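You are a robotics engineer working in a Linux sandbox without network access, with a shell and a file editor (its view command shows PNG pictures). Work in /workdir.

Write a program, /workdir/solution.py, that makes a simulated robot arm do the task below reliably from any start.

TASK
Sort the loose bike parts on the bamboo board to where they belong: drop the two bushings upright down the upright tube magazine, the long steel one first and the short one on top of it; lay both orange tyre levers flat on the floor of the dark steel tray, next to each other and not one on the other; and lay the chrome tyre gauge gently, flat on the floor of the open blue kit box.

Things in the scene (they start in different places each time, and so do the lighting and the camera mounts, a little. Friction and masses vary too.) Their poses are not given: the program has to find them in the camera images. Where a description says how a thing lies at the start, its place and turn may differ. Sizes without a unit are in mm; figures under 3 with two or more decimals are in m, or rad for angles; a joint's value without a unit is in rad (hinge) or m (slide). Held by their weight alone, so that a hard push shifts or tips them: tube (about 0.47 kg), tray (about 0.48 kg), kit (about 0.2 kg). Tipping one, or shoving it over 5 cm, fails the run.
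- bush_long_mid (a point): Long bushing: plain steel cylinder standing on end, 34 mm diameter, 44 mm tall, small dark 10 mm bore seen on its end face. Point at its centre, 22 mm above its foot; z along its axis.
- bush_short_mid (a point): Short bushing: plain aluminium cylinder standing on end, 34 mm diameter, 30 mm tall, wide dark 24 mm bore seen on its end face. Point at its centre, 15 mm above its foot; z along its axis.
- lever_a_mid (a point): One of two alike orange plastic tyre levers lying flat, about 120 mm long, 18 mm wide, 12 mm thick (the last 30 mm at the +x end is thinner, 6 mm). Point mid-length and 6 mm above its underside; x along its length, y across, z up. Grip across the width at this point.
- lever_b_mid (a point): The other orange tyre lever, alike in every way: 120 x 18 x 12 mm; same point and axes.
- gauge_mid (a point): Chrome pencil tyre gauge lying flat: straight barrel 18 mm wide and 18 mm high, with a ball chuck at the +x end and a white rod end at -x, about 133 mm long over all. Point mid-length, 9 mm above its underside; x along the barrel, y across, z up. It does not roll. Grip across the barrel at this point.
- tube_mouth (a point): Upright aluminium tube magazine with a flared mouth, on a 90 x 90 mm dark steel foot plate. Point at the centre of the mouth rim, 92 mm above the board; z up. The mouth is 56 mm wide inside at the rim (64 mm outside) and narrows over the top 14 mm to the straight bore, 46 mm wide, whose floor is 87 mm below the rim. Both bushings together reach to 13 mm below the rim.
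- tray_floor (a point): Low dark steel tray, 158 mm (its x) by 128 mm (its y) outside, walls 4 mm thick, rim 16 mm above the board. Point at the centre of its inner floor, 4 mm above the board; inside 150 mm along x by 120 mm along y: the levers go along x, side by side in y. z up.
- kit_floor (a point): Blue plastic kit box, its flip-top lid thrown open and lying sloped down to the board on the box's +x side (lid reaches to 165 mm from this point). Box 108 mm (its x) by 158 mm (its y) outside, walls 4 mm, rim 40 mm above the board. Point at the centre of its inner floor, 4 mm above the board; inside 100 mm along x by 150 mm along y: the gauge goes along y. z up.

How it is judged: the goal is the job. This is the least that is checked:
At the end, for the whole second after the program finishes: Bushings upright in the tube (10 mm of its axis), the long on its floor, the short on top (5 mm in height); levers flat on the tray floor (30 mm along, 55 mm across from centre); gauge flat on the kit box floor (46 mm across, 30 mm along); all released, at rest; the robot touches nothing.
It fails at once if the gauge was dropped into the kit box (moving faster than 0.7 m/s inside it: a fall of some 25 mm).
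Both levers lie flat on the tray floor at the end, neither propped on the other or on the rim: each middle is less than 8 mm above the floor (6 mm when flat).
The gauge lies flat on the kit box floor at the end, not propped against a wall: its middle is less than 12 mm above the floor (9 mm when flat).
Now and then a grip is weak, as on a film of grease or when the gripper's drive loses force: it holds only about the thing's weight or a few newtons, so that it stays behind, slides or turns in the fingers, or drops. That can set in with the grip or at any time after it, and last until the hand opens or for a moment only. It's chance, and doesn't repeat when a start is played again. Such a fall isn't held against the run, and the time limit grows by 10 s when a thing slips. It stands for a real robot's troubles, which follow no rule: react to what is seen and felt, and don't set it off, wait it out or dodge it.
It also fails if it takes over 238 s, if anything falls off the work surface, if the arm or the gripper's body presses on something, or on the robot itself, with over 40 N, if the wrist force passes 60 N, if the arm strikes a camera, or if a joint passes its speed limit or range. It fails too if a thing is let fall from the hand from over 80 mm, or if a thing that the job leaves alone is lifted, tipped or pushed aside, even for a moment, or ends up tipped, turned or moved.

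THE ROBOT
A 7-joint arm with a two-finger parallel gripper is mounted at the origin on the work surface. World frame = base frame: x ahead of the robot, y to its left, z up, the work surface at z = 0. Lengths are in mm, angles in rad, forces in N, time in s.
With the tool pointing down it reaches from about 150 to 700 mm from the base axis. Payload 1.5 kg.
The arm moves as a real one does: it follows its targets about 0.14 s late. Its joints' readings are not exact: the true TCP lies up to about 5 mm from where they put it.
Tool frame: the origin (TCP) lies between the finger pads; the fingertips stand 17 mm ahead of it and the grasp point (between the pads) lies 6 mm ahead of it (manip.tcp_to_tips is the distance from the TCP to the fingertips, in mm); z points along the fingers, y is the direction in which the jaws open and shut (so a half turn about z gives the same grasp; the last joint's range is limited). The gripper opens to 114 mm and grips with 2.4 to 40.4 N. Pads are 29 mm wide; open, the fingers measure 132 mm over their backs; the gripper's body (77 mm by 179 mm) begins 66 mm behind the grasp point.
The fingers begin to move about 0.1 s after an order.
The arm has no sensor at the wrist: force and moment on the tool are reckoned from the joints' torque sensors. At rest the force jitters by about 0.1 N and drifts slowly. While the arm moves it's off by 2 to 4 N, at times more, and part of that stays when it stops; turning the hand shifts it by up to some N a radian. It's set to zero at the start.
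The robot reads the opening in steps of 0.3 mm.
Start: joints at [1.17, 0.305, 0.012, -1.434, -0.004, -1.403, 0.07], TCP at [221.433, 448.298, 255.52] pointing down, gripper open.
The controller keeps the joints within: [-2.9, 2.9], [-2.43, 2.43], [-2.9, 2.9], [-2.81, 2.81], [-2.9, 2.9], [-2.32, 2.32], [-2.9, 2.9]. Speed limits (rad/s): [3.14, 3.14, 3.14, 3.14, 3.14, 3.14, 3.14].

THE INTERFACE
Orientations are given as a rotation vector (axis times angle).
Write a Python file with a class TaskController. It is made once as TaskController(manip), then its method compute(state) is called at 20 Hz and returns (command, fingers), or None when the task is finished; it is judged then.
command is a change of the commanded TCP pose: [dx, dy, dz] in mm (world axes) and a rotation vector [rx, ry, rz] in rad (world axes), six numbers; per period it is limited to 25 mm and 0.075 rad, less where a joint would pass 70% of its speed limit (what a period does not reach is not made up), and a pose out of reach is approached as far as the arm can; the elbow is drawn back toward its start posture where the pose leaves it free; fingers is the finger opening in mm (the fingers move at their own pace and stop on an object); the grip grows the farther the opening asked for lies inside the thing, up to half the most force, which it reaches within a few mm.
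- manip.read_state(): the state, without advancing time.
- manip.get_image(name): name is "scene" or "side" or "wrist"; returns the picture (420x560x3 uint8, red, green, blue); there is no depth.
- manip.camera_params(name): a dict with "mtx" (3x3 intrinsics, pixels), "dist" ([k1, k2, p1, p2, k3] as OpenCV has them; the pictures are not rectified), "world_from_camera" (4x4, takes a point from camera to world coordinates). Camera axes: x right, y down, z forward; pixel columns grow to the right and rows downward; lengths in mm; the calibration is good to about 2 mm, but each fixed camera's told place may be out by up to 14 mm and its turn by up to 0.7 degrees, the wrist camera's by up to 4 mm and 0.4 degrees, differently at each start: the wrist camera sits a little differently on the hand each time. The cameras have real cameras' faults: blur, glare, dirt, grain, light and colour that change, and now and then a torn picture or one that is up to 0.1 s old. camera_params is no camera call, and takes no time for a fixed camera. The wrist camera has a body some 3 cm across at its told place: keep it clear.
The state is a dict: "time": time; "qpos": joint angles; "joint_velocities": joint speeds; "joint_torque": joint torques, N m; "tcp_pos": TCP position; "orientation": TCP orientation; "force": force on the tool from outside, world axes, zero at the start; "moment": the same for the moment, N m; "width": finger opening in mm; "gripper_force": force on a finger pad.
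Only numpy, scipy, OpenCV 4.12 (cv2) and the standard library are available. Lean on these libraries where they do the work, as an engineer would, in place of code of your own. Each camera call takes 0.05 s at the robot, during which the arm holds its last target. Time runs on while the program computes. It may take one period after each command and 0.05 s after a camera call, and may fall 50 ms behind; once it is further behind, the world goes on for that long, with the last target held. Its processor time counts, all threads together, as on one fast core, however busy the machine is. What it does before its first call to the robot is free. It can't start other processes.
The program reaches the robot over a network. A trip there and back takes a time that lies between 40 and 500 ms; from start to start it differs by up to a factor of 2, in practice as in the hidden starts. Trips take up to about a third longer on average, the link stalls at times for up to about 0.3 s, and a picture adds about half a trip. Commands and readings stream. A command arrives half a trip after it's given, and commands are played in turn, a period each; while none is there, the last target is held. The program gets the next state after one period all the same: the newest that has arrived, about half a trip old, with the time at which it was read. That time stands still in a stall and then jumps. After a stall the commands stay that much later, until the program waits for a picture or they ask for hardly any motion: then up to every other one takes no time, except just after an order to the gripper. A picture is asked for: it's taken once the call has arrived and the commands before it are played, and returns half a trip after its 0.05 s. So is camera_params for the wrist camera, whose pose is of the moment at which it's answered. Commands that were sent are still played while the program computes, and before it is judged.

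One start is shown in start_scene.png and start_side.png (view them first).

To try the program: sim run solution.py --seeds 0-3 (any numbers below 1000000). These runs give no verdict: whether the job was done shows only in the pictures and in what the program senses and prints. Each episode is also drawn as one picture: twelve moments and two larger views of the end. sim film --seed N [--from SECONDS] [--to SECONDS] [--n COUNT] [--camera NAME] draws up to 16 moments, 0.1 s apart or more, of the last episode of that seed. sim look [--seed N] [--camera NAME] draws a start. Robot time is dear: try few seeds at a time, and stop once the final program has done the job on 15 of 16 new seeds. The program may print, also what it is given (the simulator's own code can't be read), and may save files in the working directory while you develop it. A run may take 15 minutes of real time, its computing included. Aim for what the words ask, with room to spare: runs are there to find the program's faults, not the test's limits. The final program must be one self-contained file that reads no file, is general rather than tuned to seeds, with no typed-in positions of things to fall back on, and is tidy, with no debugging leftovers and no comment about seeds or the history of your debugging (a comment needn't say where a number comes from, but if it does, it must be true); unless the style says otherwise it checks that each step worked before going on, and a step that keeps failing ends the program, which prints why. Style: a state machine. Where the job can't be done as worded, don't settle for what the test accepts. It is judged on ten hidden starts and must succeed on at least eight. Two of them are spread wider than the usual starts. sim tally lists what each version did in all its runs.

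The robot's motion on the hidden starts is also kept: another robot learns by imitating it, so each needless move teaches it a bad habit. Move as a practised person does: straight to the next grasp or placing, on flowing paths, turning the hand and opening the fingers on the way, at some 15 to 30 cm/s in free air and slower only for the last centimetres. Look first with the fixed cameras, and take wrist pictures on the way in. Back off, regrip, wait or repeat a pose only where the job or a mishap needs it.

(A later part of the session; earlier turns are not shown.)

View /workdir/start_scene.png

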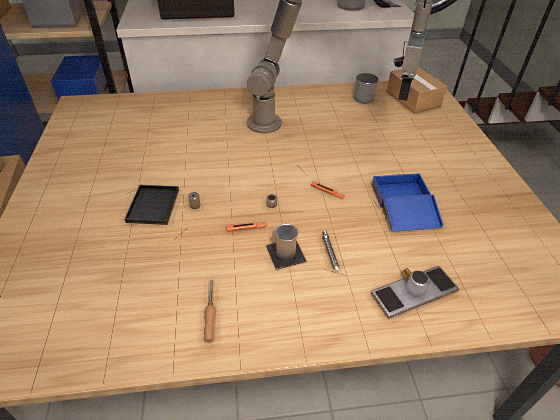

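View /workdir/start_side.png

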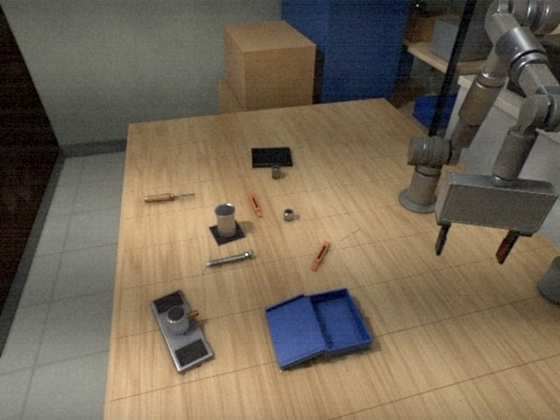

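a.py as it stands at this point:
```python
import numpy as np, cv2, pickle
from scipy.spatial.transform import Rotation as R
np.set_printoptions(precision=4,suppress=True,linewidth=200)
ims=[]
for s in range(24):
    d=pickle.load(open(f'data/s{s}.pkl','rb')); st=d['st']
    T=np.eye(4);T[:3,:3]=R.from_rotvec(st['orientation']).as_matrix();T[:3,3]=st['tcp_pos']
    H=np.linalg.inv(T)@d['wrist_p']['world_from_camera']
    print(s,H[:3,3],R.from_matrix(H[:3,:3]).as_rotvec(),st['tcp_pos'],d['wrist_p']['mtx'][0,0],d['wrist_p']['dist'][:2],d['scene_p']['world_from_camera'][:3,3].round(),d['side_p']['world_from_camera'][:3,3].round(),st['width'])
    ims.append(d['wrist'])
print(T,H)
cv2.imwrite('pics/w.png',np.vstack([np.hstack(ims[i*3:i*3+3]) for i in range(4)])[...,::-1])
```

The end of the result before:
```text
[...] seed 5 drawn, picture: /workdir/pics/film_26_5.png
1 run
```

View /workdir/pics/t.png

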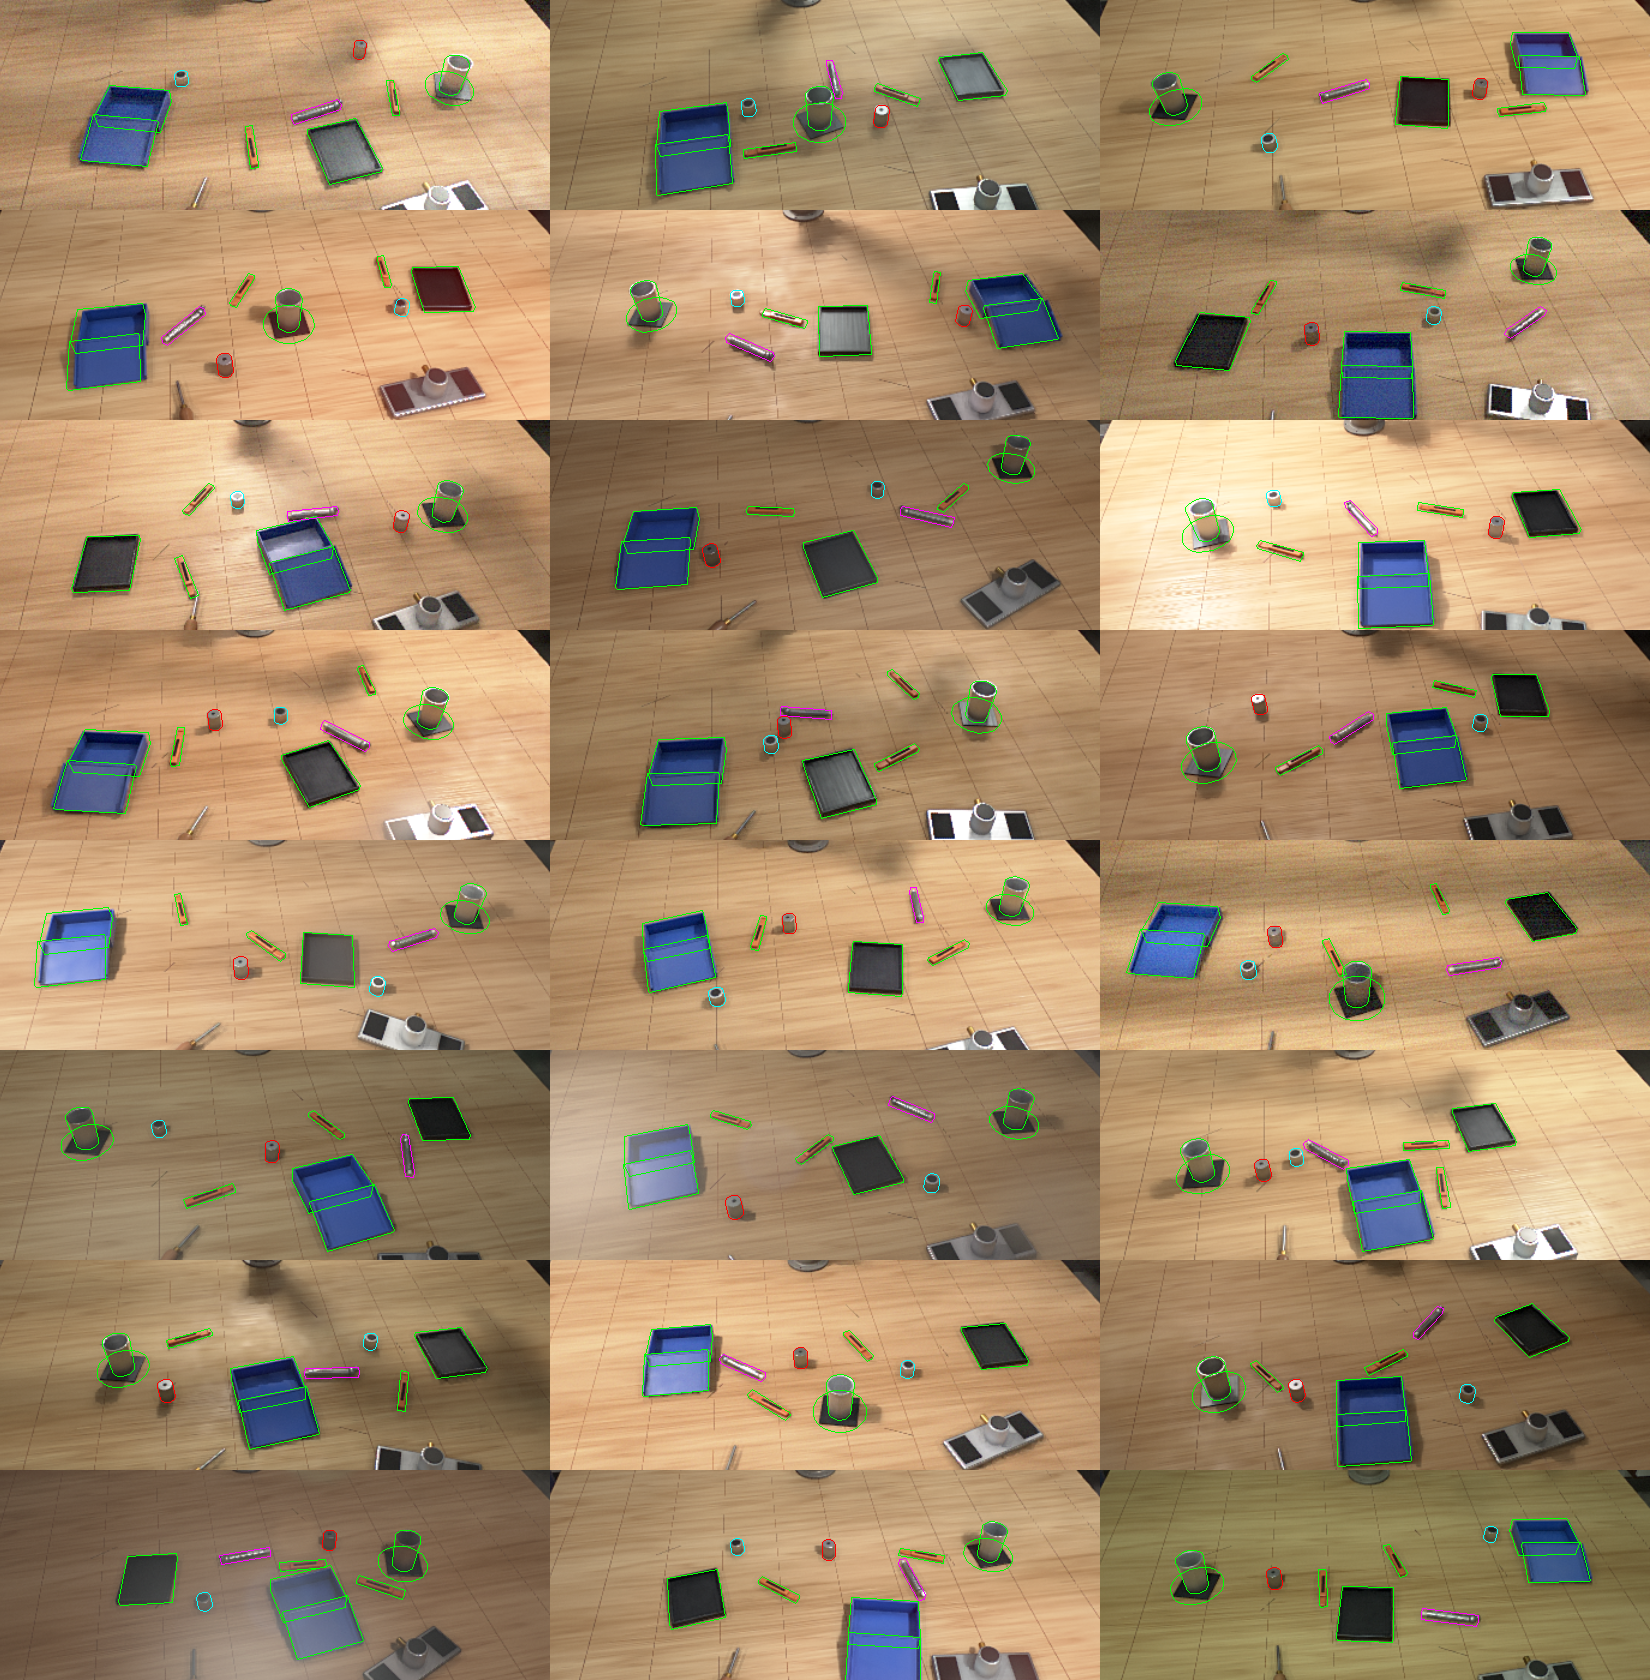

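```bash
cd /workdir; cat > a.py <<'E'
import numpy as np, cv2, pickle
from scipy.spatial.transform import Rotation as R
from scipy.optimize import least_squares
np.set_printoptions(precision=4,suppress=True,linewidth=200)
ims=[];L=[]
for s in (1,5):
    log,pics,wp,H=pickle.load(open(f'data/e{s}.pkl','rb')); L+=log[::7]
    ims+=[p[1][40:340,100:500] for p in pics[1:]]
    st,p,r=log[-30]; print((R.from_rotvec(st['orientation'])*R.from_rotvec(r).inv()).as_rotvec())
    print([(round(l[0]['time'],2),round(l[0]['width'],1)) for l in log[:30]])
cv2.imwrite('pics/w.png',np.vstack([np.hstack(ims[i*4:i*4+4]) for i in range(4)])[...,::-1])
def frames(q):
    M=np.eye(3);o=[]
    for a,sg,x in zip('zyzyzyz',(1,1,1,-1,1,-1,1),q): M=M@R.from_euler(a,sg*x).as_matrix();o.append(M)
    return o
A=np.vstack([np.hstack([np.eye(3)[:,2:]]+[f[:,[0,2]] for f in (frames(l[0]['qpos'])[i] for i in(2,4,5))]) for l in L]);b=np.hstack([l[0]['tcp_pos'] for l in L])
x=np.linalg.lstsq(A,b,rcond=None)[0];print(x,np.abs(A@x-b).max()); print(frames(L[20][0]['qpos'])[6].T@R.from_rotvec(L[20][0]['orientation']).as_matrix())
im=pickle.load(open('data/s10.pkl','rb'))['wrist'];im2=pickle.load(open('data/s2.pkl','rb'))['wrist']
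cv2.imwrite('pics/z.png',cv2.resize(np.vstack([im[220:340,150:510],im2[220:340,150:510]]),None,fx=4,fy=4,interpolation=cv2.INTER_CUBIC)[...,::-1])
E
python3 a.py
```

View /workdir/pics/w.png

View /workdir/pics/z.png

```text
[-0.0028  0.0054 -0.0044]
[(0.0, 114.2), (3.02, 114.2), (3.07, 114.2), (3.12, 114.2), (3.16, 114.2), (3.22, 114.2), (3.26, 114.2), (3.32, 114.0), (3.36, 111.9), (3.42, 106.4), (3.46, 101.9), (3.52, 95.6), (3.57, 89.9), (3.62, 84.4), (3.67, 78.6), (3.71, 73.9), (3.77, 67.3), (3.82, 61.8), (3.87, 56.1), (3.92, 50.3), (3.96, 46.6), (4.02, 44.8), (4.07, 44.3), (4.11, 44.0), (4.17, 44.0), (4.21, 44.0), (4.27, 44.0), (4.32, 44.0), (4.37, 44.0), (4.42, 44.0)]
[-0.0028  0.0054 -0.0045]
[(0.0, 114.2), (2.92, 114.2), (2.98, 114.2), (3.02, 114.2), (3.08, 114.2), (3.12, 114.2), (3.17, 114.2), (3.23, 112.9), (3.27, 109.0), (3.33, 103.8), (3.38, 98.2), (3.42, 92.7), (3.48, 87.2), (3.52, 81.5), (3.58, 75.7), (3.62, 70.2), (3.67, 65.5), (3.68, 63.9), (3.77, 60.5), (3.83, 60.3), (3.88, 60.0), (3.92, 60.0), (3.98, 60.0), (4.03, 60.0), (4.08, 60.0), (4.12, 60.0), (4.17, 60.0), (4.22, 60.0), (4.28, 60.0), (4.33, 60.0)]
[4261.877    -4.8714  433.4115    7.2037  368.3803  -15.6007 4354.3762] 47.630760947937915
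[[-1. -0.  0.]
 [ 0. -1. -0.]
 [ 0. -0.  1.]]
```

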